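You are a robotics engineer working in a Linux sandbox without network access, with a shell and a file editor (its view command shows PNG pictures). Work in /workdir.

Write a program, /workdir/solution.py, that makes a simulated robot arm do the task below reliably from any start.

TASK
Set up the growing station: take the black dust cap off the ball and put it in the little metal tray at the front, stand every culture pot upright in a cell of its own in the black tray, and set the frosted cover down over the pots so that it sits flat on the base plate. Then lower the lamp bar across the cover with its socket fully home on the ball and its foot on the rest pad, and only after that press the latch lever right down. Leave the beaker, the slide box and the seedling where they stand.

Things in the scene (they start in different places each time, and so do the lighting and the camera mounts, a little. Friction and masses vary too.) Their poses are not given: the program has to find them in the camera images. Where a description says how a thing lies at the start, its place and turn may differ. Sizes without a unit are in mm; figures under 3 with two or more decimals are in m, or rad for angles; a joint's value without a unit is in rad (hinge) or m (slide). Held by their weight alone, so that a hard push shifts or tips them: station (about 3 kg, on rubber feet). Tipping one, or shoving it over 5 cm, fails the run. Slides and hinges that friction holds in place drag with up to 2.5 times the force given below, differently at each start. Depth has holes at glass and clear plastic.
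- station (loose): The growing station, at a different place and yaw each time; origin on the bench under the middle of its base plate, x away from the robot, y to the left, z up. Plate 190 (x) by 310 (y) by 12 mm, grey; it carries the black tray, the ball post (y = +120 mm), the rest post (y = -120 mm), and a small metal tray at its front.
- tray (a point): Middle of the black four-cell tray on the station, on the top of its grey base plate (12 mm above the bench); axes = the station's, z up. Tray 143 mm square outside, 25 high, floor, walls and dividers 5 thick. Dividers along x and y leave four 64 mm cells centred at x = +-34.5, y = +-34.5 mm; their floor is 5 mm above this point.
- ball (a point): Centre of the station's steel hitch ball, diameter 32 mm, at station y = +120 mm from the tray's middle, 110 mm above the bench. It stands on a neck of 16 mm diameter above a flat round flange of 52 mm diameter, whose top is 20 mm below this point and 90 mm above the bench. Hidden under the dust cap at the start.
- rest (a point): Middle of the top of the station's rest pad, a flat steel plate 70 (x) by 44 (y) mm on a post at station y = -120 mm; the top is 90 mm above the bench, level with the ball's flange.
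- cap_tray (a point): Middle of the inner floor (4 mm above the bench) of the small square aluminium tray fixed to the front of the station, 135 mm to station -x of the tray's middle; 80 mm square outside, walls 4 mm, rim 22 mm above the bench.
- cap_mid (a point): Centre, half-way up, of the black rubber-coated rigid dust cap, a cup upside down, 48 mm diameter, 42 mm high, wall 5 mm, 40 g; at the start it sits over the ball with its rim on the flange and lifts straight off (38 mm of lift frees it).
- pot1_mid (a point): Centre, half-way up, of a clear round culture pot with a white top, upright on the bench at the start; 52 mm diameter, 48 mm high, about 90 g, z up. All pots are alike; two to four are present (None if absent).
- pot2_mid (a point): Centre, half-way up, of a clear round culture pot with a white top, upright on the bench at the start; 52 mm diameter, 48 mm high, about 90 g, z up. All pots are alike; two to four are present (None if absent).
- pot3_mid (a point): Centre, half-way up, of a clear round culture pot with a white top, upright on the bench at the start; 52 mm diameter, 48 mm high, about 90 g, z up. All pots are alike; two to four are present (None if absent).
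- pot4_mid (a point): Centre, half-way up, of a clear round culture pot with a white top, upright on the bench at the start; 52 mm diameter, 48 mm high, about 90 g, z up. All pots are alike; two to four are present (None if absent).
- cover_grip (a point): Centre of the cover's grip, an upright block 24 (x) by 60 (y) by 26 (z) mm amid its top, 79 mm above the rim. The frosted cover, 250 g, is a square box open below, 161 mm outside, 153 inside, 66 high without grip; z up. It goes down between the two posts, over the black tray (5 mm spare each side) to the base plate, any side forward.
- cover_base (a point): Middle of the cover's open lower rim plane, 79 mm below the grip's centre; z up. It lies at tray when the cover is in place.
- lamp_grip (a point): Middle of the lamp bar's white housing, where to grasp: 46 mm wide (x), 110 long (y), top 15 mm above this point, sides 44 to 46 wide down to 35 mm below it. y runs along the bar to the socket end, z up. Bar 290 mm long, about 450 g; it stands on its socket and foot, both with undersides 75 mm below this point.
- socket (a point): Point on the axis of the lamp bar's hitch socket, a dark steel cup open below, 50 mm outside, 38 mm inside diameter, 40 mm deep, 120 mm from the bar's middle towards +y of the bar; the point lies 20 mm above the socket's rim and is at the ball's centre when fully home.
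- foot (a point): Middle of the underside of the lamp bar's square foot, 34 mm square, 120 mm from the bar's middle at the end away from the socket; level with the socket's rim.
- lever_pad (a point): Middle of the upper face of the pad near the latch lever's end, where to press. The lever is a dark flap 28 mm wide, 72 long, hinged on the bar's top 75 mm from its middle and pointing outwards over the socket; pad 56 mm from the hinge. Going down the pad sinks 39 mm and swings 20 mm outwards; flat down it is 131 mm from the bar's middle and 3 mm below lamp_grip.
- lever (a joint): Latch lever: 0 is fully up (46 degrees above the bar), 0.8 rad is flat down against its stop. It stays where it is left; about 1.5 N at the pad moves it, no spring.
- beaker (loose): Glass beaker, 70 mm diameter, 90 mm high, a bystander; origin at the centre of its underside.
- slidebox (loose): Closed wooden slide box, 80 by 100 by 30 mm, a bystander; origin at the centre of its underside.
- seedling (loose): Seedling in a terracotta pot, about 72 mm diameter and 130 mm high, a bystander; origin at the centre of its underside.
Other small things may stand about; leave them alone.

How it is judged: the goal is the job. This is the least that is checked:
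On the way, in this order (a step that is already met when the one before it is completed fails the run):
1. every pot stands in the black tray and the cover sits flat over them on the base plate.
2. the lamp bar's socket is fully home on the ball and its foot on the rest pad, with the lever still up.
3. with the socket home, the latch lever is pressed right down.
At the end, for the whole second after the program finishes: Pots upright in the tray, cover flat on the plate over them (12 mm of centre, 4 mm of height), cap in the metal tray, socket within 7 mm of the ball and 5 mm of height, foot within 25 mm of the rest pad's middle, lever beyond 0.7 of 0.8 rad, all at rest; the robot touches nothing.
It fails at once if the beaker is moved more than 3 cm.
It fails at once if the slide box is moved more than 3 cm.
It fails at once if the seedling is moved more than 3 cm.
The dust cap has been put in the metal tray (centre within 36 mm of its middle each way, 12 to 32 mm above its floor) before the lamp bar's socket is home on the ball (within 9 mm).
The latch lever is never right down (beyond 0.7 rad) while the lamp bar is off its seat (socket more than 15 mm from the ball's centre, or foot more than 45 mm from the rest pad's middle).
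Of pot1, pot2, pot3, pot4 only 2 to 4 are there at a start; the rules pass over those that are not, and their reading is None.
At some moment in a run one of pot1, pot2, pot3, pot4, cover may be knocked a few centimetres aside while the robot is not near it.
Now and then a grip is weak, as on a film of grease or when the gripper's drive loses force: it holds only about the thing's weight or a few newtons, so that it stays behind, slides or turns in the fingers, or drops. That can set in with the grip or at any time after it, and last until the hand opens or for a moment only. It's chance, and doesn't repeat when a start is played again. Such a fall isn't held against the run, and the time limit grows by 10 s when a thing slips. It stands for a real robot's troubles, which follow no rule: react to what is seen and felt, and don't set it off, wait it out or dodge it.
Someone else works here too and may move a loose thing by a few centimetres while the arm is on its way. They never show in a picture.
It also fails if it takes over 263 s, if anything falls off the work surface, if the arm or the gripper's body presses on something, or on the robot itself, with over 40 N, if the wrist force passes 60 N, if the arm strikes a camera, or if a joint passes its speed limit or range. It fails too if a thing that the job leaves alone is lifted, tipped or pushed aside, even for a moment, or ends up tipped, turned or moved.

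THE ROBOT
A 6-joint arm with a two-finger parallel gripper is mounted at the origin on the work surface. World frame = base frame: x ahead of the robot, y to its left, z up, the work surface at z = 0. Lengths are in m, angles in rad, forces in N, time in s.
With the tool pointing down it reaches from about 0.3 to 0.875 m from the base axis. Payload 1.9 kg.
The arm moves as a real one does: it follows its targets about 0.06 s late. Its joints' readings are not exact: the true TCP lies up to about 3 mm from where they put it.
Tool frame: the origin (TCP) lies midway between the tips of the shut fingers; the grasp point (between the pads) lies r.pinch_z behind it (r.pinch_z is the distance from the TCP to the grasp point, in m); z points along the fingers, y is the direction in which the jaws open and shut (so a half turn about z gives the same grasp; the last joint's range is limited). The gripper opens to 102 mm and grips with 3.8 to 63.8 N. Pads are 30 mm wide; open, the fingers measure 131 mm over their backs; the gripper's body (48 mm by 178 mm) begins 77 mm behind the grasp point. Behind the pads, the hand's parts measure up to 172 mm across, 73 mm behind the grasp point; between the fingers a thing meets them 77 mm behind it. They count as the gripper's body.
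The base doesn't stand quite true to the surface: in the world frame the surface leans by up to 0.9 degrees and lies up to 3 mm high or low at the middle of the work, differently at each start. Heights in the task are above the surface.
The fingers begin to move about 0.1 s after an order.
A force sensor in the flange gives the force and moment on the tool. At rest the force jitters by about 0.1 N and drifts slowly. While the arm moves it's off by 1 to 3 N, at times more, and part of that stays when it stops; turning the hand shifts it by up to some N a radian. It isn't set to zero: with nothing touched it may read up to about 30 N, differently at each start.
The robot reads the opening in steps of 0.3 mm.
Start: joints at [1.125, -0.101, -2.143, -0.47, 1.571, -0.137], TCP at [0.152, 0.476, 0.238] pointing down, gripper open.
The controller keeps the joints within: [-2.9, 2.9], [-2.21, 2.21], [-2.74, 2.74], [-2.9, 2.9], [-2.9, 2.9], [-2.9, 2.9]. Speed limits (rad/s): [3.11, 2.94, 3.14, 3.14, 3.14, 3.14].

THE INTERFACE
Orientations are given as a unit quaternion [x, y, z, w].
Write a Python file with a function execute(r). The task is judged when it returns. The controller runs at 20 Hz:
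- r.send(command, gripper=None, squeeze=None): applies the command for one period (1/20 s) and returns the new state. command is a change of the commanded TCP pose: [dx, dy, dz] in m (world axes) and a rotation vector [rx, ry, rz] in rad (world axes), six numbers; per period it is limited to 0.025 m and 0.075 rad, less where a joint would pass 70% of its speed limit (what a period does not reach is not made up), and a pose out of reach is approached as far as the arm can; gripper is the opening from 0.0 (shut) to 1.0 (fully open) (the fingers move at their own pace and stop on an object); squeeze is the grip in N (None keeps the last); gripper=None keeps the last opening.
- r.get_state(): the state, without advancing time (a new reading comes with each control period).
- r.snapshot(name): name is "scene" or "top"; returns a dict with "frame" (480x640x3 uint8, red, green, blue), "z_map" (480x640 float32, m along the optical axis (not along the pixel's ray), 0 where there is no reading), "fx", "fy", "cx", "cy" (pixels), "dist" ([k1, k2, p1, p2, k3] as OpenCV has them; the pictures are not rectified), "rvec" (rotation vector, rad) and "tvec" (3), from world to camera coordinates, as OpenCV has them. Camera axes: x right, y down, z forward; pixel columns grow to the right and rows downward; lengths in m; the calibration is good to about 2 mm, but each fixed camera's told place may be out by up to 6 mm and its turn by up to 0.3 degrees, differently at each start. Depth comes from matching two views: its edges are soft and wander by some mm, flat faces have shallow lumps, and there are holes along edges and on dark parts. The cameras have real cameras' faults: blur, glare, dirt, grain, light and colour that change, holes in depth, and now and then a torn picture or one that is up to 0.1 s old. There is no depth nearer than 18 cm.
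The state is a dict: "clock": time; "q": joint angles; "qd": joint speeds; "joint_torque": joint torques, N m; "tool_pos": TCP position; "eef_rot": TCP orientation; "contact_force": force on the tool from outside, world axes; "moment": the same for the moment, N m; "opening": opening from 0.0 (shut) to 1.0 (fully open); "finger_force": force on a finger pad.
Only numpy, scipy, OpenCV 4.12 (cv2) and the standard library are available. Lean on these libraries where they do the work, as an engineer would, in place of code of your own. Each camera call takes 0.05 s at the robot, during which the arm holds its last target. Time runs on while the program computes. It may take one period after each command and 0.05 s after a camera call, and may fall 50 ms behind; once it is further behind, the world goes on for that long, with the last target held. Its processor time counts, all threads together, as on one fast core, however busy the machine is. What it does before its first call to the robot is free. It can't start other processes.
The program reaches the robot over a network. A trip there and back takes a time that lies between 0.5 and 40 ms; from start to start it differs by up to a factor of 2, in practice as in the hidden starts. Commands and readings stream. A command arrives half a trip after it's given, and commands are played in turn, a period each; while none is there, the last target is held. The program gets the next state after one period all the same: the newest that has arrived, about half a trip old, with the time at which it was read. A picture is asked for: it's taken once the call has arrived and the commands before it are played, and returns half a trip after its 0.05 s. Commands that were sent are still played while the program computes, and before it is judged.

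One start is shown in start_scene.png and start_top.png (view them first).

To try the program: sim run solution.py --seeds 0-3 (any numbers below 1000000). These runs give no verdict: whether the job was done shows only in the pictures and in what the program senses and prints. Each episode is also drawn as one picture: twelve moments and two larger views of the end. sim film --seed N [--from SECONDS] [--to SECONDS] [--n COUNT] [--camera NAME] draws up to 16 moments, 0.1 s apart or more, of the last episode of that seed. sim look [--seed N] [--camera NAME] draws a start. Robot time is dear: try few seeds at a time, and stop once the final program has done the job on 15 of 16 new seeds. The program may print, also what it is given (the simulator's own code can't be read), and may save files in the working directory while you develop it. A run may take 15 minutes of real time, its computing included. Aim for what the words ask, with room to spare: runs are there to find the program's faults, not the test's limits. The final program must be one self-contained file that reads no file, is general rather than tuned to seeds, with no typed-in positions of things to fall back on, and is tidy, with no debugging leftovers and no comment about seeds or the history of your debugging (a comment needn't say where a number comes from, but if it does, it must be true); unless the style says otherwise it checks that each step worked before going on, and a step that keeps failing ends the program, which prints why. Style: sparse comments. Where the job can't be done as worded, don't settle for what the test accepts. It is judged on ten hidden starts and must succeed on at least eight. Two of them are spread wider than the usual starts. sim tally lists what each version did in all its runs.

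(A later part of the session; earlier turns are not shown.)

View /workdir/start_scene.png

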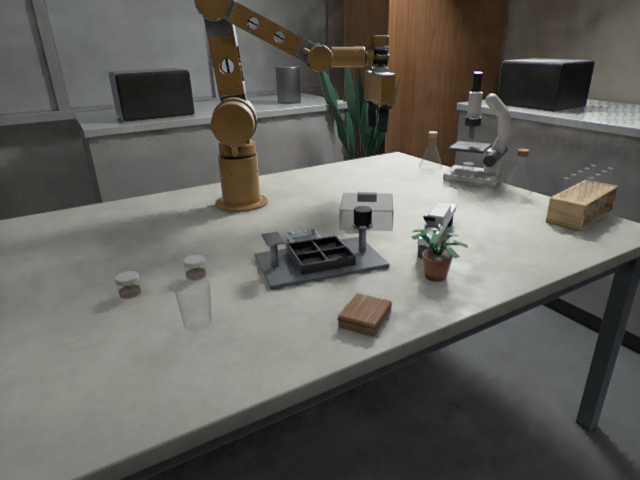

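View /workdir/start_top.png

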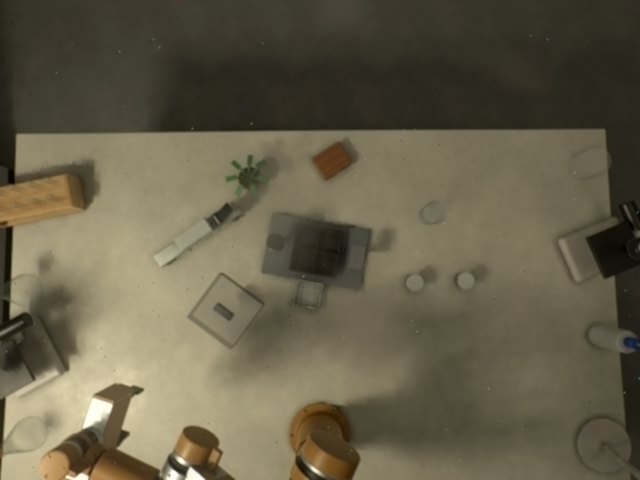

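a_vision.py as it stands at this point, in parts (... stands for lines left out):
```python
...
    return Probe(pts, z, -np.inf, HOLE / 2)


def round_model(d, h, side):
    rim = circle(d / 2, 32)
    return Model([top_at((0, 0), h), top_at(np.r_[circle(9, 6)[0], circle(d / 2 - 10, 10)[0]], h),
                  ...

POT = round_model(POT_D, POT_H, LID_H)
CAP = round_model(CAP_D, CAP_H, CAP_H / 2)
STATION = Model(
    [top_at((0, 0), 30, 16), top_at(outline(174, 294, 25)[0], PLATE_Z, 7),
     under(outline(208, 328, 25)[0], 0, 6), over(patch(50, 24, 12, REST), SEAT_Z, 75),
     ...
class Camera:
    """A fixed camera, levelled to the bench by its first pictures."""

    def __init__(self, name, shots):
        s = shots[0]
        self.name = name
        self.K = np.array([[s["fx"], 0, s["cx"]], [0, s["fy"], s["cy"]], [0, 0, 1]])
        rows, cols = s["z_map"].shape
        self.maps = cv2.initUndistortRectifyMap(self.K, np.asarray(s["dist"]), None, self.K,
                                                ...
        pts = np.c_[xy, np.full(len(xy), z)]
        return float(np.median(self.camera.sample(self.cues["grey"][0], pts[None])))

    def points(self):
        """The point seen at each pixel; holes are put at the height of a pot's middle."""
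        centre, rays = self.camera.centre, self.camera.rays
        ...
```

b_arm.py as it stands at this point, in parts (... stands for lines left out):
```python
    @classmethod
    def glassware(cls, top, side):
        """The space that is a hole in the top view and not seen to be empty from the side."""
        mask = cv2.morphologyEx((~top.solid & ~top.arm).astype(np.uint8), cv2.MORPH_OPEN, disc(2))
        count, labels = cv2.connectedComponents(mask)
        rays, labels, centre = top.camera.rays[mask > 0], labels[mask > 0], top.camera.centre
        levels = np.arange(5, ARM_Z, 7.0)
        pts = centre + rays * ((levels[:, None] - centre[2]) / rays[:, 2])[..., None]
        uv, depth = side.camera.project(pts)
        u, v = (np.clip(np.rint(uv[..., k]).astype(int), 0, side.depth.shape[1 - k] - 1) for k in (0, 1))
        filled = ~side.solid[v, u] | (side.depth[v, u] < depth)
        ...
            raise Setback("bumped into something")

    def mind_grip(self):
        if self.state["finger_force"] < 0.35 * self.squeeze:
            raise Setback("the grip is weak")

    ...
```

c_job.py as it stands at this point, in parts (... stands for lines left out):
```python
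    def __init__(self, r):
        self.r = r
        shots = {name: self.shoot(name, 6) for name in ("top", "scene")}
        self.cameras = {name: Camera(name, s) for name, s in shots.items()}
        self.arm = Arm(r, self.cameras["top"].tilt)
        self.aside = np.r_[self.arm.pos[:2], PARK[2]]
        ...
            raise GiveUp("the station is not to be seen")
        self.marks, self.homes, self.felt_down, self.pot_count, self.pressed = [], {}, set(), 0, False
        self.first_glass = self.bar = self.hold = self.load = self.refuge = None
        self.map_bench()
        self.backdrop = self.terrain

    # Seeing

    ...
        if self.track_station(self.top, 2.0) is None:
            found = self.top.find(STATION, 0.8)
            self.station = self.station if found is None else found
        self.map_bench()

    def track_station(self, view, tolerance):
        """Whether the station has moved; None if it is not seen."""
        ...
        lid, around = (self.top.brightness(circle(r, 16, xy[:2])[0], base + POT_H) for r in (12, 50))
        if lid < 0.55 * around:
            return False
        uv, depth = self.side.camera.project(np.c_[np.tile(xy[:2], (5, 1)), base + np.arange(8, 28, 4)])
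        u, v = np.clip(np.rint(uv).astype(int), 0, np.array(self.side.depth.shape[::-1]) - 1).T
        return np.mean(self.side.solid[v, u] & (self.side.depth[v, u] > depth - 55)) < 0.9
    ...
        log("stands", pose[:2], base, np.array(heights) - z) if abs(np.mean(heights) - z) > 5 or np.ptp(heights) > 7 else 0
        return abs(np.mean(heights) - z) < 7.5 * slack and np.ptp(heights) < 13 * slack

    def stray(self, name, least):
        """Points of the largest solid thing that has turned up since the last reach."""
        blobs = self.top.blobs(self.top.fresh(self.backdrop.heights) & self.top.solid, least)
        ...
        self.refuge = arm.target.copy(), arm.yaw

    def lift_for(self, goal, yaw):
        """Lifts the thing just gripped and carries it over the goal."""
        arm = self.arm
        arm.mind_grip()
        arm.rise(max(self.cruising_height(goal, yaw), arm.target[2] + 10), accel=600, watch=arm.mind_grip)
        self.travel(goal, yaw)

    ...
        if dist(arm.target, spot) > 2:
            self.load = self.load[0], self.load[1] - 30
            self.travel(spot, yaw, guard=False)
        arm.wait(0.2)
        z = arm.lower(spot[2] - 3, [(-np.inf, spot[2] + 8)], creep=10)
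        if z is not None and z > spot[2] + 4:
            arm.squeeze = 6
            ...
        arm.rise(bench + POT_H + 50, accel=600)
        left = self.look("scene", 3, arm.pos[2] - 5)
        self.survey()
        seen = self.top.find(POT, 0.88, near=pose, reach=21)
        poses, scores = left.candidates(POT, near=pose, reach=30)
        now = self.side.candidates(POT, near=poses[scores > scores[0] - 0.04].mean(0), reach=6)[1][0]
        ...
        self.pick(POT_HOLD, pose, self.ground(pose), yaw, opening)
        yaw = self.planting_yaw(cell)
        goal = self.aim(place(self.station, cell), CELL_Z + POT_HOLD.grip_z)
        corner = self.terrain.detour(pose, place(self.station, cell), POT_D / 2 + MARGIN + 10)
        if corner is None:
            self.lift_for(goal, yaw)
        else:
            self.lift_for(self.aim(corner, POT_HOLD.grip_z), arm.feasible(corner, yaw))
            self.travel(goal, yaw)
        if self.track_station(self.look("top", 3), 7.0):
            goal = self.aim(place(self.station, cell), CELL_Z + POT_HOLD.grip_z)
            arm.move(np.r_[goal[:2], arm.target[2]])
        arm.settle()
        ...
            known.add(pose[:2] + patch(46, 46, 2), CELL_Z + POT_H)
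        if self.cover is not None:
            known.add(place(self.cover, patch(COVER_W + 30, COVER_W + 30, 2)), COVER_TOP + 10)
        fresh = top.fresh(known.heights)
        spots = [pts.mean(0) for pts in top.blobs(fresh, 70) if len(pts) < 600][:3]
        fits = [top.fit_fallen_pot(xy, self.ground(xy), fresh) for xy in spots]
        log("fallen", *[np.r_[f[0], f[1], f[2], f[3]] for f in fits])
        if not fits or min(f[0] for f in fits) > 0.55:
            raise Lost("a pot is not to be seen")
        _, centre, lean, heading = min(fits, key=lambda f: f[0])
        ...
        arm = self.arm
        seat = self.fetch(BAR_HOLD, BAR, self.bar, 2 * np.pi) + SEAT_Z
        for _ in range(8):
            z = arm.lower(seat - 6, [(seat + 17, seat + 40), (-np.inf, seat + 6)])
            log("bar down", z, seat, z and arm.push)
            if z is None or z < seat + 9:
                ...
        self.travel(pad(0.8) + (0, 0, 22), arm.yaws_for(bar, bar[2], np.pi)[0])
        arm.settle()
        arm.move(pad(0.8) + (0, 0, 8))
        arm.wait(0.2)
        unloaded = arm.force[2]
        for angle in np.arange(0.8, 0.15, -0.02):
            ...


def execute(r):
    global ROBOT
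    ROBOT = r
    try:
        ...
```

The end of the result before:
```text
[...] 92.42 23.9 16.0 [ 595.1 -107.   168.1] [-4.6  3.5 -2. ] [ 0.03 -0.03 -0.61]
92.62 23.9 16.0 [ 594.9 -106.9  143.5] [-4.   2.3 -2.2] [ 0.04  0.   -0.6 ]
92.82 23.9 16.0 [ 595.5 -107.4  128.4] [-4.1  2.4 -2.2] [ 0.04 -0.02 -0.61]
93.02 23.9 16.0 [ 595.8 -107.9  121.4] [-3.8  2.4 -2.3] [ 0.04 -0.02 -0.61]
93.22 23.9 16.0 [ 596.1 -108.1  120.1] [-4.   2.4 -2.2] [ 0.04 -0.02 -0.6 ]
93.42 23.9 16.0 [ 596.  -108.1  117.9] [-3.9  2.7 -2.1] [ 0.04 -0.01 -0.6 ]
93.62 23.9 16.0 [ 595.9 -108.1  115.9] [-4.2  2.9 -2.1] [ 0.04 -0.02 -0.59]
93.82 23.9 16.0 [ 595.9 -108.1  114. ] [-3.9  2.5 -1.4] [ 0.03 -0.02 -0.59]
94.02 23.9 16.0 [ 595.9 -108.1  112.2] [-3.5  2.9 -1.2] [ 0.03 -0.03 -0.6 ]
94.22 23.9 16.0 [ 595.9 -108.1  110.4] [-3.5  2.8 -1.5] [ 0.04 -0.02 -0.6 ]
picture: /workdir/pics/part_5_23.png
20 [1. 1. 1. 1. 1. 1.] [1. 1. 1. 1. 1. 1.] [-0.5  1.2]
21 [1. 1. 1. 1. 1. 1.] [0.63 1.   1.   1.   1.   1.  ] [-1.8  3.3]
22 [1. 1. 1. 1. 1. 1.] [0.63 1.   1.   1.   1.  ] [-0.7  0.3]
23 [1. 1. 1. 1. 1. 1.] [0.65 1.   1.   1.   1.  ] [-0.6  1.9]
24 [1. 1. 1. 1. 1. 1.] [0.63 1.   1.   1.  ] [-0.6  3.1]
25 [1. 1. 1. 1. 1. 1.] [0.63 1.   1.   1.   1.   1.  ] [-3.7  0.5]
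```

```bash
cd /workdir; python3 - <<'E'
s=open('a_vision.py').read()
a=s.index("def round_model");b=s.index("STATION = Model(")
s=s[:a]+'''POT = Model(
    [top_at((0, 0), POT_H), top_at(np.r_[circle(9, 6)[0], circle(16, 10)[0]], POT_H),
     under(circle(33, 16)[0], POT_H, POT_H - 13)],
    [Edge(circle(POT_D / 2, 32), POT_H - LID_H, POT_H, "height", -1),
     Edge(circle(POT_D / 2, 32), POT_H - LID_H, POT_H, "grey", 0)],
    np.zeros(1))
'''+s[b:]
s=s.replace('''    def __init__(self, name, shots):
        s = shots[0]
        self.name = name
''','''    def __init__(self, shots):
        s = shots[0]
''')
s=s.replace('''    def points(self):''','''    def sight(self, pts):
        """Whether each point's pixel has a reading, and how far beyond the point that reading lies."""
        uv, depth = self.camera.project(pts)
        u, v = (np.clip(np.rint(uv[..., k]).astype(int), 0, self.depth.shape[1 - k] - 1) for k in (0, 1))
        return self.solid[v, u], self.depth[v, u] - depth

    def clear_patches(self):
        return cv2.morphologyEx((~self.solid & ~self.arm).astype(np.uint8), cv2.MORPH_OPEN, disc(2))

    def points(self):''')
open('a_vision.py','w').write(s)

s=open('b_arm.py').read()
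s=s.replace("mask = cv2.morphologyEx((~top.solid & ~top.arm).astype(np.uint8), cv2.MORPH_OPEN, disc(2))","mask = top.clear_patches()")
a=s.index("        uv, depth = side.camera");b=s.index("    def add(")
s=s[:a]+'''        solid, beyond = side.sight(pts)
        standing = np.bincount(labels, ~solid[1], count) > 25
        return cls.raster(pts[(~solid | (beyond < 0)) & standing[labels]])

'''+s[b:]
s=s.replace("< 0.35 * self.squeeze","< 0.6 * self.squeeze")
open('b_arm.py','w').write(s)

s=open('c_job.py').read()
s=s.replace("Camera(name, s) for","Camera(s) for")
s=s.replace("        self.map_bench()\n        self.backdrop = self.terrain\n","        self.glass_pixels = grow(self.top.clear_patches(), 4)\n        self.map_bench()\n        self.backdrop = self.terrain\n")
a=s.index("        uv, depth = self.side.camera");b=s.index("    def stray(")
s=s[:a]+'''        solid, beyond = self.side.sight(np.c_[np.tile(xy[:2], (5, 1)), base + np.arange(8, 28, 4)])
        return not (solid & (beyond > -55)).all()

    def find_pots(self):
        """Sorts the upright pots into those in a cell and those standing elsewhere."""
        self.planted, self.loose = {}, []
        for cell in CELLS:
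            pose = self.top.find(POT, 0.8, CELL_Z, near=np.r_[place(self.station, cell), 0], reach=9)
            if pose is not None and self.stands_in(cell, pose):
                self.planted[cell] = pose
        for level in (0, PLATE_Z):
            for pose, _ in self.top.find_all(POT, 0.86, 8, level):
                on_bar = self.bar is not None and (abs(local(self.bar, pose)) < (30, 155)).all()
                on_cap_tray = abs(local(self.station, pose) - CAP_TRAY).max() < 40
                if self.ground(pose) == level and not on_bar and not on_cap_tray \\
                        and 280 < np.hypot(*pose[:2]) < 870 and self.looks_like_pot(pose, level):
                    self.loose.append(pose)
        self.pot_count = min(max(self.pot_count, len(self.planted) + len(self.loose)), len(CELLS))

    def stands_in(self, cell, pose):
        """A pot that was not felt to reach the cell's floor must also show a level lid."""
        z = CELL_Z + POT_H
        heights = [self.top.height_at(pose[:2] + patch(6, 6, 3, p), z) for p in circle(12, 4)[0]]
        off, high = abs(local(self.station, pose) - cell).max(), abs(np.median(heights) - z)
        if cell in self.felt_down:
            return off < 10 and high < 7.5
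        return off < 8 and high < 4.5 and np.ptp(heights) < 8

'''+s[b:]
s=s.replace('''        fresh = top.fresh(known.heights)
''','''        fresh = top.fresh(known.heights) & ~self.glass_pixels
''')
s=s.replace('''        if not fits or min(f[0] for f in fits) > 0.55:''','''        # Glass that reaches higher than a pot could is something else.
        fits = [f for f in fits if f[0] < 0.5 and self.side.sight(f[1] + np.outer((46, 50, 54), (0, 0, 1)))[0].any()]
        if not fits:''')
s=s.replace('''arm.feasible(corner, yaw))
            self.travel(goal, yaw)''','''arm.feasible(corner, yaw))
            if arm.target[2] < POT_HOLD.grip_z + CLEAR + 9:
                self.refuge = self.aim(corner, POT_HOLD.grip_z), arm.yaw
            self.lift_for(goal, yaw)''')
s=s.replace('''        corner = self.terrain.detour(pose, place(self.station, cell), POT_D / 2 + MARGIN + 10)
        if corner is None:
            self.lift_for(goal, yaw)
        else:
''','''        corner = self.terrain.detour(pose, place(self.station, cell), POT_D / 2 + MARGIN + 10)
        if corner is not None:
''').replace("arm.yaw\n            self.lift_for(goal, yaw)","arm.yaw\n        self.lift_for(goal, yaw)")
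s=s.replace('''"""Lifts the thing just gripped and carries it over the goal."""''','''"""Lifts what is held, unless the grip feels weak, and carries it over the goal."""''')
s=s.replace("arm.rise(max(self.cruising_height(goal, yaw), arm.target[2] + 10), accel=600","arm.rise(self.cruising_height(goal, yaw), accel=600")
s=s.replace('''        arm.wait(0.2)
        z = arm.lower(spot[2] - 3''','''        arm.squeeze = min(arm.squeeze, 18)
        arm.wait(0.2)
        z = arm.lower(spot[2] - 3''')
s=s.replace("z = arm.lower(seat - 6, [(seat + 17, seat + 40), (-np.inf, seat + 6)])","z = arm.lower(seat - 6, [(-np.inf, seat + 46)], creep=8)")
s=s.replace("seen = self.top.find(POT, 0.88, near=pose","seen = self.top.find(POT, 0.86, near=pose")
open('c_job.py','w').write(s)
E
cat > build.py <<'E'
import re
s=''.join(open(f).read() for f in('a_vision.py','b_arm.py','c_job.py'))
s=re.sub(r'def log\(\*a\):\n.*\n\n\n','',s)
s=''.join(l for l in s.splitlines(True) if not l.strip().startswith(('log(','global ROBOT','ROBOT =')))
open('solution.py','w').write(s)
E
python3 build.py; cat a_vision.py b_arm.py c_job.py > lib.py; sed -n '/^class Job/,$p' solution.py; awk 'length>120' solution.py
```

```text
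class Job:
    def __init__(self, r):
        self.r = r
        shots = {name: self.shoot(name, 6) for name in ("top", "scene")}
        self.cameras = {name: Camera(s) for name, s in shots.items()}
        self.arm = Arm(r, self.cameras["top"].tilt)
        self.aside = np.r_[self.arm.pos[:2], PARK[2]]
        self.top, self.side = (View(self.cameras[name], shots[name]) for name in ("top", "scene"))
        self.station = self.top.find(STATION, 0.72)
        if self.station is None:
            raise GiveUp("the station is not to be seen")
        self.marks, self.homes, self.felt_down, self.pot_count, self.pressed = [], {}, set(), 0, False
        self.first_glass = self.bar = self.hold = self.load = self.refuge = None
        self.glass_pixels = grow(self.top.clear_patches(), 4)
        self.map_bench()
        self.backdrop = self.terrain

    # Seeing

    def shoot(self, name, n):
        return [self.r.snapshot(name) for _ in range(n)]

    def look(self, name, n, arm_z=ARM_Z):
        return View(self.cameras[name], self.shoot(name, n), arm_z)

    def survey(self, park=PARK):
        """Draws the arm back and takes stock of the bench."""
        self.travel(park, self.arm.feasible(park, self.arm.yaw), guard=False)
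        self.side, self.top = self.look("scene", 3), self.look("top", 5)
        if self.track_station(self.top, 2.0) is None:
            found = self.top.find(STATION, 0.8)
            self.station = self.station if found is None else found
        self.map_bench()

    def track_station(self, view, tolerance):
        """Whether the station has moved; None if it is not seen."""
        pose = view.find(STATION, 0.72, near=self.station, reach=45, swing=0.22)
        if pose is None:
            return None
        moved = max(dist(place(pose, p), place(self.station, p)) for p in (BALL, REST)) > tolerance
        if moved:
            self.station = pose
        return moved

    def map_bench(self):
        top = self.top
        self.cover = top.find(COVER, 0.75, base=PLATE_Z / 2)
        if self.bar is not None:
            self.bar = top.find(BAR, 0.93, near=self.bar, reach=9, swing=0.06)
        if self.bar is None:
            self.bar = top.find(BAR, 0.86)
        glassware = Terrain(Terrain.glassware(top, self.side))
        if self.cover is not None:
            glassware = glassware.without(place(self.cover, COVER_HOLD.shape), 40)
        if self.first_glass is None:
            self.first_glass = glassware.heights
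        hidden = grow(top.layer(100) > HIDDEN / 2, 10)
        self.terrain = Terrain(np.maximum.reduce([Terrain.solids(top), glassware.heights, self.first_glass * hidden]))
        self.add_station(self.terrain)
        if self.cover is not None:
            self.terrain.add(place(self.cover, patch(COVER_W, COVER_W, 2)), COVER_H + self.ground(self.cover))
        self.find_pots()

    def add_station(self, terrain):
        for w, l, centre, z in STATION_PARTS:
            terrain.add(place(self.station, patch(w, l, 2, centre)), z)

    def ground(self, xy):
        at = abs(local(self.station, xy))
        return CELL_Z if (at < 70).all() else PLATE_Z if (at < (95, 155)).all() else 0

    def looks_like_pot(self, xy, base):
        """The top must not be dark, nor the wall opaque to the side camera."""
        lid, around = (self.top.brightness(circle(r, 16, xy[:2])[0], base + POT_H) for r in (12, 50))
        if lid < 0.55 * around:
            return False
        solid, beyond = self.side.sight(np.c_[np.tile(xy[:2], (5, 1)), base + np.arange(8, 28, 4)])
        return not (solid & (beyond > -55)).all()

    def find_pots(self):
        """Sorts the upright pots into those in a cell and those standing elsewhere."""
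        self.planted, self.loose = {}, []
        for cell in CELLS:
            pose = self.top.find(POT, 0.8, CELL_Z, near=np.r_[place(self.station, cell), 0], reach=9)
            if pose is not None and self.stands_in(cell, pose):
                self.planted[cell] = pose
        for level in (0, PLATE_Z):
            for pose, _ in self.top.find_all(POT, 0.86, 8, level):
                on_bar = self.bar is not None and (abs(local(self.bar, pose)) < (30, 155)).all()
                on_cap_tray = abs(local(self.station, pose) - CAP_TRAY).max() < 40
                if self.ground(pose) == level and not on_bar and not on_cap_tray \
                        and 280 < np.hypot(*pose[:2]) < 870 and self.looks_like_pot(pose, level):
                    self.loose.append(pose)
        self.pot_count = min(max(self.pot_count, len(self.planted) + len(self.loose)), len(CELLS))

    def stands_in(self, cell, pose):
        """A pot that was not felt to reach the cell's floor must also show a level lid."""
        z = CELL_Z + POT_H
        heights = [self.top.height_at(pose[:2] + patch(6, 6, 3, p), z) for p in circle(12, 4)[0]]
        off, high = abs(local(self.station, pose) - cell).max(), abs(np.median(heights) - z)
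        if cell in self.felt_down:
            return off < 10 and high < 7.5
        return off < 8 and high < 4.5 and np.ptp(heights) < 8

    def stray(self, name, least):
        """Points of the largest solid thing that has turned up since the last reach."""
        blobs = self.top.blobs(self.top.fresh(self.backdrop.heights) & self.top.solid, least)
        blobs = [b for b in blobs if all(dist(b.mean(0), p) > 15 for p in self.loose)
                 and (name == "cover" or self.cover is None or dist(b.mean(0), self.cover) > 25 or len(b) > 400)]
        if not blobs:
            raise Lost(f"the {name} is not to be seen")
        return blobs[0]

    # Camera-to-arm correction

    def mark(self, xy, direction, error):
        """Records by how much the arm's reading exceeds the camera's along a direction."""
        self.marks.append(np.r_[xy[:2], direction, error])

    def aim(self, xy, z):
        """Where the arm must go to meet a point that the camera saw: a Gaussian-process fit to the marks."""
        point = np.r_[xy[:2], z]
        if not self.marks:
            return point
        marks = np.array(self.marks)
        places, directions, errors = marks[:, :2], marks[:, 2:5], marks[:, 5]

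        def covariance(a):
            return 8.0 ** 2 + 2.5 ** 2 * np.exp(-((a[:, None] - places) ** 2).sum(-1) / (2 * 300.0 ** 2))

        gram = covariance(places) * (directions @ directions.T) + 0.7 ** 2 * np.eye(len(marks))
        return point + (covariance(point[None, :2])[0] * np.linalg.solve(gram, errors)) @ directions

    # Handling

    def cruising_height(self, goal, yaw):
        arm = self.arm
        parts = hand_parts(arm.width) + hand_parts(arm.gap)[:1] + ([self.load] if arm.held else [])
        offset = self.aim(goal, 0) - np.r_[goal[:2], 0]
        way = arm.path(goal, yaw, np.linspace(0, 1, 70))[:, [0, 1, 3]] - np.r_[offset[:2], 0]
        return self.terrain.needed(parts, way, MARGIN if self.marks else 2 * MARGIN).max() + CLEAR + offset[2]

    def travel(self, goal, yaw, guard=True):
        """Moves over the goal, no lower than it and high enough to clear everything on the way."""
        arm = self.arm
        floor = self.cruising_height(goal, yaw)
        arm.rise(floor)
        # A thing that drops from a height should not be flung as well.
        speed = 170 if arm.held and arm.target[2] - self.hold.grip_z > 35 else Arm.SPEED
        arm.move(np.r_[goal[:2], max(goal[2], floor)], yaw, speed=speed, watch=arm.mind_bumps if guard else None)

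    def grasp(self, hold, pose, z, angles=np.arange(24) * np.pi / 24, cross=False):
        """The (merit, opening, yaw) with most room for the fingers; cross: also a quarter turn on."""
        others = self.terrain.without(place(pose, hold.shape), 12)
        self.add_station(others)
        poses, options = [np.r_[pose[:2], a] for a in angles], []
        body = np.minimum(others.room(hand_parts(0)[1], poses, z) - 8, 0)
        for spare in (46, 36, 26, 18):
            fingers = others.room(hand_parts(hold.width + spare)[0], poses, z)
            room = np.minimum(fingers, spare / 2) + 0.2 * np.minimum(fingers, 35) + 0.7 * body
            if cross:
                room = np.minimum(room, np.roll(room, len(angles) // 2))
            for a, value in zip(angles, room):
                yaw = self.arm.yaws_for(pose, a, np.pi)[0]
                options.append((value - 1.5 * abs(yaw - self.arm.yaw), value, hold.width + spare, yaw))
        return max(options)[1:]

    def easiest(self, pots, z, cross=False):
        """The (pose, opening, yaw) of the pot that is best to take first."""
        plans = [(self.grasp(POT_HOLD, p, self.ground(p) + z, cross=cross), p) for p in pots]
        (_, opening, yaw), pose = max(plans, key=lambda p: min(p[0][0], 22) - 0.015 * dist(p[1], self.station))
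        return pose, opening, yaw

    def reach_for(self, hold, pose, base, yaw, opening, band=BAND):
        """Brings the open fingers down on either side of a thing."""
        arm = self.arm
        self.backdrop = self.terrain.without(place(pose, hold.shape), 14)
        self.add_station(self.backdrop)
        arm.gap = opening
        top = self.aim(pose, base + hold.top)
        self.travel(top + (0, 0, band + 14), yaw)
        arm.settle()
        self.straddle(hold, top[2], band)

    def straddle(self, hold, top, band):
        z = top - hold.top + hold.grip_z
        if self.arm.lower(z, [(top - band, top + band), (z, z + 2)]) is not None:
            raise Missed(f"a finger came down on the {hold.name}")

    def close_on(self, hold, tolerance=1.5):
        arm = self.arm
        width = arm.grip(hold.width, hold.squeeze)
        if abs(width - hold.width) > tolerance:
            arm.open(max(width, hold.width) + 20)
            raise Missed(f"the fingers closed to {width:.0f} mm on the {hold.name}")
        return width

    def pick(self, hold, pose, base, yaw, opening, band=BAND, tolerance=1.5):
        arm = self.arm
        self.reach_for(hold, pose, base, yaw, opening, band)
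        arm.held = self.close_on(hold, tolerance)
        self.terrain, self.hold = self.backdrop, hold
        self.load = turn(hold.shape, pose[2] - yaw), -hold.grip_z
        self.refuge = arm.target.copy(), arm.yaw

    def lift_for(self, goal, yaw):
        """Lifts what is held, unless the grip feels weak, and carries it over the goal."""
        arm = self.arm
        arm.mind_grip()
        arm.rise(self.cruising_height(goal, yaw), accel=600, watch=arm.mind_grip)
        self.travel(goal, yaw)

    def let_go(self):
        arm, hold = self.arm, self.hold
        arm.open(arm.width + 10)
        arm.wait(0.1)
        arm.rise(arm.target[2] + hold.top - hold.grip_z + 12, accel=500)

    def set_down(self, spot, yaw):
        """Stands what is held on the bench, however it hangs in the fingers."""
        arm = self.arm
        if dist(arm.target, spot) > 2:
            self.load = self.load[0], self.load[1] - 30
            self.travel(spot, yaw, guard=False)
        arm.squeeze = min(arm.squeeze, 18)
        arm.wait(0.2)
        z = arm.lower(spot[2] - 3, [(-np.inf, spot[2] + 8)], creep=10)
        if z is not None and z > spot[2] + 4:
            arm.squeeze = 6
            arm.lower(spot[2] - 1, [(-np.inf, np.inf)], creep=12, touch=9)
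        self.let_go()

    # Calibration

    def calibrate(self):
        """Centres a pot between the fingers both ways and sees where the camera puts it."""
        arm = self.arm
        pots = [pose for pose in self.loose if not self.ground(pose)]
        if not pots:
            raise Lost("no pot is to be seen on the bench")
        pose, opening, yaw = self.easiest(pots, 0, cross=True)
        self.reach_for(POT_HOLD, pose, 0, yaw, opening, band=2 * BAND)
        bench = arm.lower(-14, [(-np.inf, 10)])
        if bench is None or bench > 11:
            raise Setback("the fingers did not find the bench")
        arm.rise(bench + POT_HOLD.grip_z, accel=300)
        grips = []
        for second in (False, True):
            if second:
                arm.rise(bench + POT_H + 10, accel=450)
                self.travel(arm.target, arm.yaws_for(pose, yaw + np.pi / 2, np.pi)[0])
                self.straddle(POT_HOLD, bench + POT_H, 2)
            arm.settle()
            self.close_on(POT_HOLD)
            grips.append((arm.pos[:2], turn((0, 1), arm.yaw)))
            arm.open(opening)
        arm.rise(bench + POT_H + 50, accel=600)
        left = self.look("scene", 3, arm.pos[2] - 5)
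        self.survey()
        seen = self.top.find(POT, 0.86, near=pose, reach=21)
        poses, scores = left.candidates(POT, near=pose, reach=30)
        now = self.side.candidates(POT, near=poses[scores > scores[0] - 0.04].mean(0), reach=6)[1][0]
        if seen is None or dist(seen, grips[1][0]) > 19 or (scores[0] > 0.8 and now < 0.8 * scores[0]):
            raise Setback("the pot did not stay where the fingers left it")
        self.marks = []
        self.mark(pose, (0, 0, 1), bench)
        for xy, jaw in grips:
            self.mark(pose, np.r_[jaw, 0], (xy - seen[:2]) @ jaw)

    # Dust cap

    def cap_stowed(self):
        area = patch(60, 60, 3, CAP_TRAY)
        heights = self.top.layer(CAP_H - 10)[cell_of(place(self.station, area))]
        cap = (heights > 17) & (heights < HIDDEN / 2)
        if cap.sum() < 50:
            return False
        return abs(area[cap].mean(0) - CAP_TRAY).max() < 15 and np.percentile(heights[cap], 90) < 56

    def stow_cap(self):
        arm = self.arm
        pose = np.r_[place(self.station, BALL), 0]
        on_ball = np.mean(self.top.layer(SEAT_Z + CAP_H)[cell_of(pose[:2] + circle(13, 16)[0])] > 118) > 0.5
        if on_ball or self.hold is not CAP_HOLD:
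            self.pick(CAP_HOLD, pose, SEAT_Z, arm.yaws_for(pose, self.station[2], np.pi)[0], 84)
        else:
            pts = self.stray("cap", 50)
            top = np.percentile(pts[:, 2], 90)
            pose = np.r_[pts[pts[:, 2] > top - 18, :2].mean(0), 0]
            base = max(top - CAP_H, self.ground(pose))
            _, opening, yaw = self.grasp(CAP_HOLD, pose, base + CAP_HOLD.grip_z + 5)
            self.pick(CAP_HOLD, pose, base, yaw, opening, band=2 * BAND, tolerance=16)
        goal = self.aim(place(self.station, CAP_TRAY), CAP_TRAY_Z + CAP_HOLD.grip_z)
        yaw = arm.yaws_for(goal, self.station[2], np.pi)[0]
        arm.mind_grip()
        arm.rise(arm.target[2] + 50, accel=400, watch=arm.mind_grip)
        self.refuge = goal, yaw
        self.travel(goal, yaw)
        arm.settle()
        z = arm.lower(goal[2] - 4, [(-np.inf, goal[2] + 8)], creep=12, touch=2)
        self.let_go()

    # Pots

    def all_planted(self):
        return len(self.planted) >= self.pot_count

    def planting_yaw(self, cell):
        """The yaw that keeps the fingers off the other pots and the hand off the posts."""
        arm, spot = self.arm, place(self.station, cell)
        (fingers, _), (body, _) = hand_parts(POT_D + 6)
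        hazards = [(fingers, p[:2], POT_D / 2) for p in self.planted.values()]
        hazards += [(body, place(self.station, BALL), 16), (fingers, place(self.station, REST), 36)]

        def merit(yaw):
            gaps = [np.hypot(*(place(np.r_[spot, yaw], part) - xy).T).min() - size for part, xy, size in hazards]
            return min(gaps + [16]) - 1.5 * abs(yaw - arm.yaw)

        return max((arm.yaws_for(spot, a, np.pi)[0] for a in np.arange(48) * np.pi / 48), key=merit)

    def plant_pot(self):
        if len(self.planted) + len(self.loose) < self.pot_count:
            return self.right_pot()
        arm = self.arm
        pose, opening, yaw = self.easiest(self.loose, POT_HOLD.grip_z)
        cell = next(c for c in sorted(CELLS, key=lambda c: (-c[1], -c[0])) if c not in self.planted)
        self.pick(POT_HOLD, pose, self.ground(pose), yaw, opening)
        yaw = self.planting_yaw(cell)
        goal = self.aim(place(self.station, cell), CELL_Z + POT_HOLD.grip_z)
        corner = self.terrain.detour(pose, place(self.station, cell), POT_D / 2 + MARGIN + 10)
        if corner is not None:
            self.lift_for(self.aim(corner, POT_HOLD.grip_z), arm.feasible(corner, yaw))
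            if arm.target[2] < POT_HOLD.grip_z + CLEAR + 9:
                self.refuge = self.aim(corner, POT_HOLD.grip_z), arm.yaw
        self.lift_for(goal, yaw)
        if self.track_station(self.look("top", 3), 7.0):
            goal = self.aim(place(self.station, cell), CELL_Z + POT_HOLD.grip_z)
            arm.move(np.r_[goal[:2], arm.target[2]])
        arm.settle()
        rims = goal[2] + TRAY_Z - CELL_Z
        z = arm.lower(goal[2] - 4, [(rims - 4, rims + 6), (-np.inf, goal[2] + 5)], creep=14, touch=1.8)
        if z is not None and z > goal[2] + 11:
            raise Missed("the pot did not go down into its cell")
        xy, jaw = arm.pos[:2], turn((0, 1), arm.yaw)
        if z is not None:
            self.felt_down.add(cell)
        self.let_go()
        self.survey()
        seen = self.planted.get(cell)
        if seen is None:
            raise Setback("the pot does not stand in its cell")
        if abs((xy - self.aim(seen, 0)[:2]) @ jaw) < 3.5:
            self.mark(seen, np.r_[jaw, 0], (xy - seen[:2]) @ jaw)

    def right_pot(self):
        """Takes a pot that lies or leans to a free place and stands it up."""
        arm, top = self.arm, self.top
        known = Terrain(self.backdrop.heights.copy())
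        for pose in [*self.loose, *self.planted.values()]:
            known.add(pose[:2] + patch(46, 46, 2), CELL_Z + POT_H)
        if self.cover is not None:
            known.add(place(self.cover, patch(COVER_W + 30, COVER_W + 30, 2)), COVER_TOP + 10)
        fresh = top.fresh(known.heights) & ~self.glass_pixels
        spots = [pts.mean(0) for pts in top.blobs(fresh, 70) if len(pts) < 600][:3]
        fits = [top.fit_fallen_pot(xy, self.ground(xy), fresh) for xy in spots]
        # Glass that reaches higher than a pot could is something else.
        fits = [f for f in fits if f[0] < 0.5 and self.side.sight(f[1] + np.outer((46, 50, 54), (0, 0, 1)))[0].any()]
        if not fits:
            raise Lost("a pot is not to be seen")
        _, centre, lean, heading = min(fits, key=lambda f: f[0])

        # The jaws close across the pot's axis; pitching the hand inwards then raises the lid.
        pose = np.r_[centre[:2], 0]
        self.terrain = Terrain(np.where(self.terrain.without(pose[:2] + ROUND, 25).heights < self.terrain.heights,
                                        known.heights, self.terrain.heights))
        sink = np.clip(centre[2] - (TRAY_Z + 3 if self.ground(pose) == CELL_Z else self.ground(pose) + 14), 1, 12)
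        base = centre[2] - half_height(lean)
        hold = POT_HOLD._replace(grip_z=centre[2] - sink - base, top=2 * half_height(lean))
        angles = [heading] if 0.2 < lean < np.pi - 0.2 else np.arange(24) * np.pi / 24
        _, opening, yaw = self.grasp(hold, pose, centre[2] - sink + 5, angles)
        pitch = min(lean, 1.15) if lean > 0.2 else 0.0
        if len(angles) == 1:
            facing = arm.yaws_for(pose, heading + np.pi, 2 * np.pi)
            yaw, pitch = (facing[0], pitch) if facing else (yaw, 0.0)
        self.pick(hold, pose, base, yaw, opening, band=2.5 * BAND, tolerance=5)

        places = [np.array([r * np.cos(a), r * np.sin(a), a]) for r in (370, 420, 470) for a in np.arange(-1.2, 1.2, 0.06)]
        sweep = [(patch(110, 110, 10), 0), (patch(110, 180, 10, (110, 0)), 40), (patch(200, 180, 10, (260, 0)), 80)]
        room = np.min([self.terrain.room(part, places, 0) for part in sweep], axis=0)
        spot = max(zip(room, places), key=lambda o: min(o[0], 30) - 0.02 * dist(o[1], pose))[1]
        z = half_height(lean - pitch) - sink * np.cos(pitch)
        goal = self.aim(spot, z)
        self.refuge = self.aim(spot, hold.grip_z), spot[2] + (0 if pitch else 1.2)
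        self.lift_for(goal + (0, 0, 35), self.refuge[1])
        arm.move(goal + (0, 0, 25), pitch=pitch)
        arm.settle()
        arm.lower(goal[2] - 8, [(-np.inf, np.inf)], creep=14, touch=2)
        arm.open(POT_D + 24)
        arm.wait(0.3)
        arm.rise(goal[2] + 75, accel=400)
        arm.move(arm.target, pitch=0.0)

    # Cover and lamp bar

    def fetch(self, hold, model, pose, period):
        """Picks the cover or the bar and lines it up over the station. Returns the TCP height for its rim at 0."""
        arm = self.arm
        options = []
        for yaw in arm.yaws_for(pose, pose[2] + np.pi / 2, np.pi):
            for spin in wrap(self.station[2] - pose[2], period) + period * np.arange(-1, 2):
                if abs(arm.wrist(self.station, yaw + spin)) < Arm.WRIST_LIMIT - 0.1:
                    options.append((abs(yaw - arm.yaw) + 2 * abs(spin), yaw, spin))
        _, yaw, spin = min(options)
        self.pick(hold, pose, 0, yaw, self.grasp(hold, pose, hold.grip_z, [yaw])[1])
        self.homes[hold.name] = self.refuge
        goal = self.aim(self.station, HOVER + hold.grip_z)
        self.lift_for(goal, yaw + spin)
        arm.move(goal, watch=arm.mind_bumps)
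        arm.settle()

        expected = np.r_[self.station[:2], pose[2] + spin]
        view = self.look("top", 5, arm.pos[2] + 85)
        self.track_station(view, 9.0)
        seen = view.find(model, 0.85, HOVER, near=expected, reach=45, swing=0.12)
        if seen is None:
            raise Setback(f"the {hold.name} does not hang true in the fingers")
        if model is BAR:
            foot = view.height_at(place(seen, patch(20, 24, 3, (0, -120))), HOVER + BEAM_TOP)
            if not abs(foot - HOVER - BEAM_TOP) < 9:
                raise Setback("the lamp bar has slid or turned in the fingers")
        # The jaws have centred it crosswise; only its place along the pads is in doubt.
        across, along = local(expected, seen)
        held = place(expected, (across if abs(across) > 6 else 0.2 * across, along))
        arm.move(arm.target + np.r_[self.station[:2] - held, 0], arm.yaw + wrap(self.station[2] - expected[2], period))
        return goal[2] - HOVER

    def retrieve(self, hold, least):
        """Takes the cover or the bar from where it lies askew back to where it came from."""
        if hold.name not in self.homes:
            raise Lost(f"the {hold.name} is not to be seen")
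        pts = self.stray(hold.name, least)
        (x, y), size, angle = cv2.minAreaRect(pts[:, :2].astype(np.float32))
        pose = np.array([x, y, np.radians(angle) + (np.pi / 2 if size[0] > size[1] else 0)])
        top = np.median(pts[np.hypot(*local(pose, pts).T) < 14, 2])
        if not top > hold.top - 12:
            raise GiveUp(f"the {hold.name} has fallen over, and I cannot stand it up")
        spot, home_yaw = self.homes[hold.name]
        yaw = self.arm.yaws_for(pose, pose[2] + np.pi / 2, np.pi)[0]
        askew = hold._replace(grip_z=hold.grip_z + 3)
        self.pick(askew, pose, top - hold.top, yaw, hold.width + 44, band=2.5 * BAND, tolerance=8)
        self.refuge = spot + (0, 0, 3), self.arm.yaws_for(spot, home_yaw, np.pi)[0]
        self.arm.rise(self.arm.target[2] + 70, accel=300)
        self.set_down(*self.refuge)

    def cover_height(self):
        return self.top.height_at(place(self.cover, patch(10, 44, 3)), COVER_TOP + PLATE_Z / 2) - COVER_TOP

    def cover_seated(self):
        if self.cover is None or dist(self.cover, self.station) > 10:
            return False
        return abs(self.cover_height() - PLATE_Z) < 7

    def set_cover(self):
        if self.cover is None or self.ground(self.cover) or self.cover_height() > 8:
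            return self.retrieve(COVER_HOLD, 40)
        arm = self.arm
        seat = self.fetch(COVER_HOLD, COVER, self.top.refine(COVER, self.cover, 0, 3), np.pi) + PLATE_Z
        arm.squeeze = 16
        rims = seat + TRAY_Z - PLATE_Z
        z = arm.lower(seat - 6, [(rims - 5, rims + 6), (-np.inf, seat + 7)], creep=9, touch=4)
        if z is not None and z > seat + 10:
            raise Missed("the cover did not go down over the tray")
        self.let_go()

    def seated_bar(self):
        """The bar's pose if its socket is home on the ball and its foot on the pad."""
        pose = self.top.find(BAR, 0.8, SEAT_Z, near=self.station, reach=15, swing=0.15)
        if pose is None:
            return None
        top = self.top.height_at(place(pose, patch(24, 36, 3, (0, 20))), SEAT_Z + BAR_TOP)
        home = dist(place(pose, BALL), place(self.station, BALL)) < 8 and abs(top - SEAT_Z - BAR_TOP) < 7
        return pose if home and dist(place(pose, REST), place(self.station, REST)) < 18 else None

    def seat_bar(self):
        if self.bar is None:
            return self.retrieve(BAR_HOLD, 500)
        arm = self.arm
        seat = self.fetch(BAR_HOLD, BAR, self.bar, 2 * np.pi) + SEAT_Z
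        for _ in range(8):
            z = arm.lower(seat - 6, [(-np.inf, seat + 46)], creep=8)
            if z is None or z < seat + 9:
                return self.let_go()
            # The ball pushes the socket's rim towards where it belongs.
            push = arm.push[:2]
            arm.move(arm.target + np.r_[2.0 * push / max(np.linalg.norm(push), 0.5), 1.5])
            arm.wait(0.6)
        raise Missed("the socket did not go down over the ball")

    # Latch lever

    def lever_down(self):
        if not self.pressed:
            return False
        tip = self.top.height_at(place(self.station, patch(12, 16, 3, BALL)), SEAT_Z + 75)
        return tip < SEAT_Z + 82

    def press_lever(self):
        arm = self.arm
        bar = self.seated_bar()
        if bar is None:
            raise Setback("the lamp bar is not seen on its seat")

        def pad(angle):
            """Where the fingertips go for their outer edge to be on the pad; angle is the lever's over flat."""
            y = 75 + 58 * np.cos(angle) - 4 * np.sin(angle)
            return self.aim(place(bar, (0, y - 8)), SEAT_Z + 68 + 58 * np.sin(angle) + 4 * np.cos(angle))

        arm.gap, arm.squeeze = 0.0, 30
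        self.travel(pad(0.8) + (0, 0, 22), arm.yaws_for(bar, bar[2], np.pi)[0])
        arm.settle()
        arm.move(pad(0.8) + (0, 0, 8))
        arm.wait(0.2)
        unloaded = arm.force[2]
        for angle in np.arange(0.8, 0.15, -0.02):
            arm.step(pad(angle) + (0, 0, 40 * max(0, angle - 0.6)))
            if arm.force[2] - unloaded > 12:
                raise Setback("the lever is stuck")
        z = arm.lower(pad(0)[2] - 8, [(-np.inf, np.inf)], creep=5, touch=6)
        if z is None or z > pad(0)[2] + 5:
            raise Setback("the lever's stop was not felt where it should be")
        self.pressed = True
        arm.rise(arm.target[2] + 40)

    # The whole job

    def back_off(self):
        """Gets the hand empty, upright and clear after a setback."""
        arm = self.arm
        if arm.held:
            try:
                arm.move(arm.target, pitch=0.0)
                return self.set_down(*self.refuge)
            except Setback:
                pass
        if arm.gap == 0:
            arm.open(arm.width + 16)
        if arm.target[2] < PARK[2] - 50:
            arm.rise(arm.target[2] + 50, accel=500)
        if arm.pitch:
            arm.move(arm.target, pitch=0.0)

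    def until(self, done, step, spare=0):
        """Repeats a step until a fresh look shows it done."""
        why, misses = "it does not check out", 0
        for _ in range(TRIES + spare):
            if done():
                return
            view, park = self.top, PARK
            try:
                if misses == 2 and self.loose:
                    misses = 0
                    self.calibrate()
                else:
                    step()
                    misses = 0
            except Setback as setback:
                why = str(setback)
                print(f"{self.arm.state['clock']:.0f} s, {step.__name__}: {why}")
                misses += isinstance(setback, Missed)
                if isinstance(setback, Lost) and dist(self.arm.target, PARK) < 1:
                    park = self.aside
                self.back_off()
            if self.top is view or dist(self.arm.target, park) > 1:
                self.survey(park)
        if not done():
            raise GiveUp(f"{step.__name__} keeps failing: {why}")

    def run(self):
        self.until(lambda: self.marks, self.calibrate)
        self.until(self.cap_stowed, self.stow_cap)
        self.until(self.all_planted, self.plant_pot, spare=len(CELLS))
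        self.until(self.cover_seated, self.set_cover)
        self.until(lambda: self.seated_bar() is not None, self.seat_bar)
        self.until(self.lever_down, self.press_lever)


def execute(r):
    try:
        job = Job(r)
        job.run()
        print(f"Done: {job.pot_count} pots planted, cover and lamp bar seated, lever down.")
    except GiveUp as reason:
        print("Giving up:", reason)
        places = [np.array([r * np.cos(a), r * np.sin(a), a]) for r in (370, 420, 470) for a in np.arange(-1.2, 1.2, 0.06)]
```

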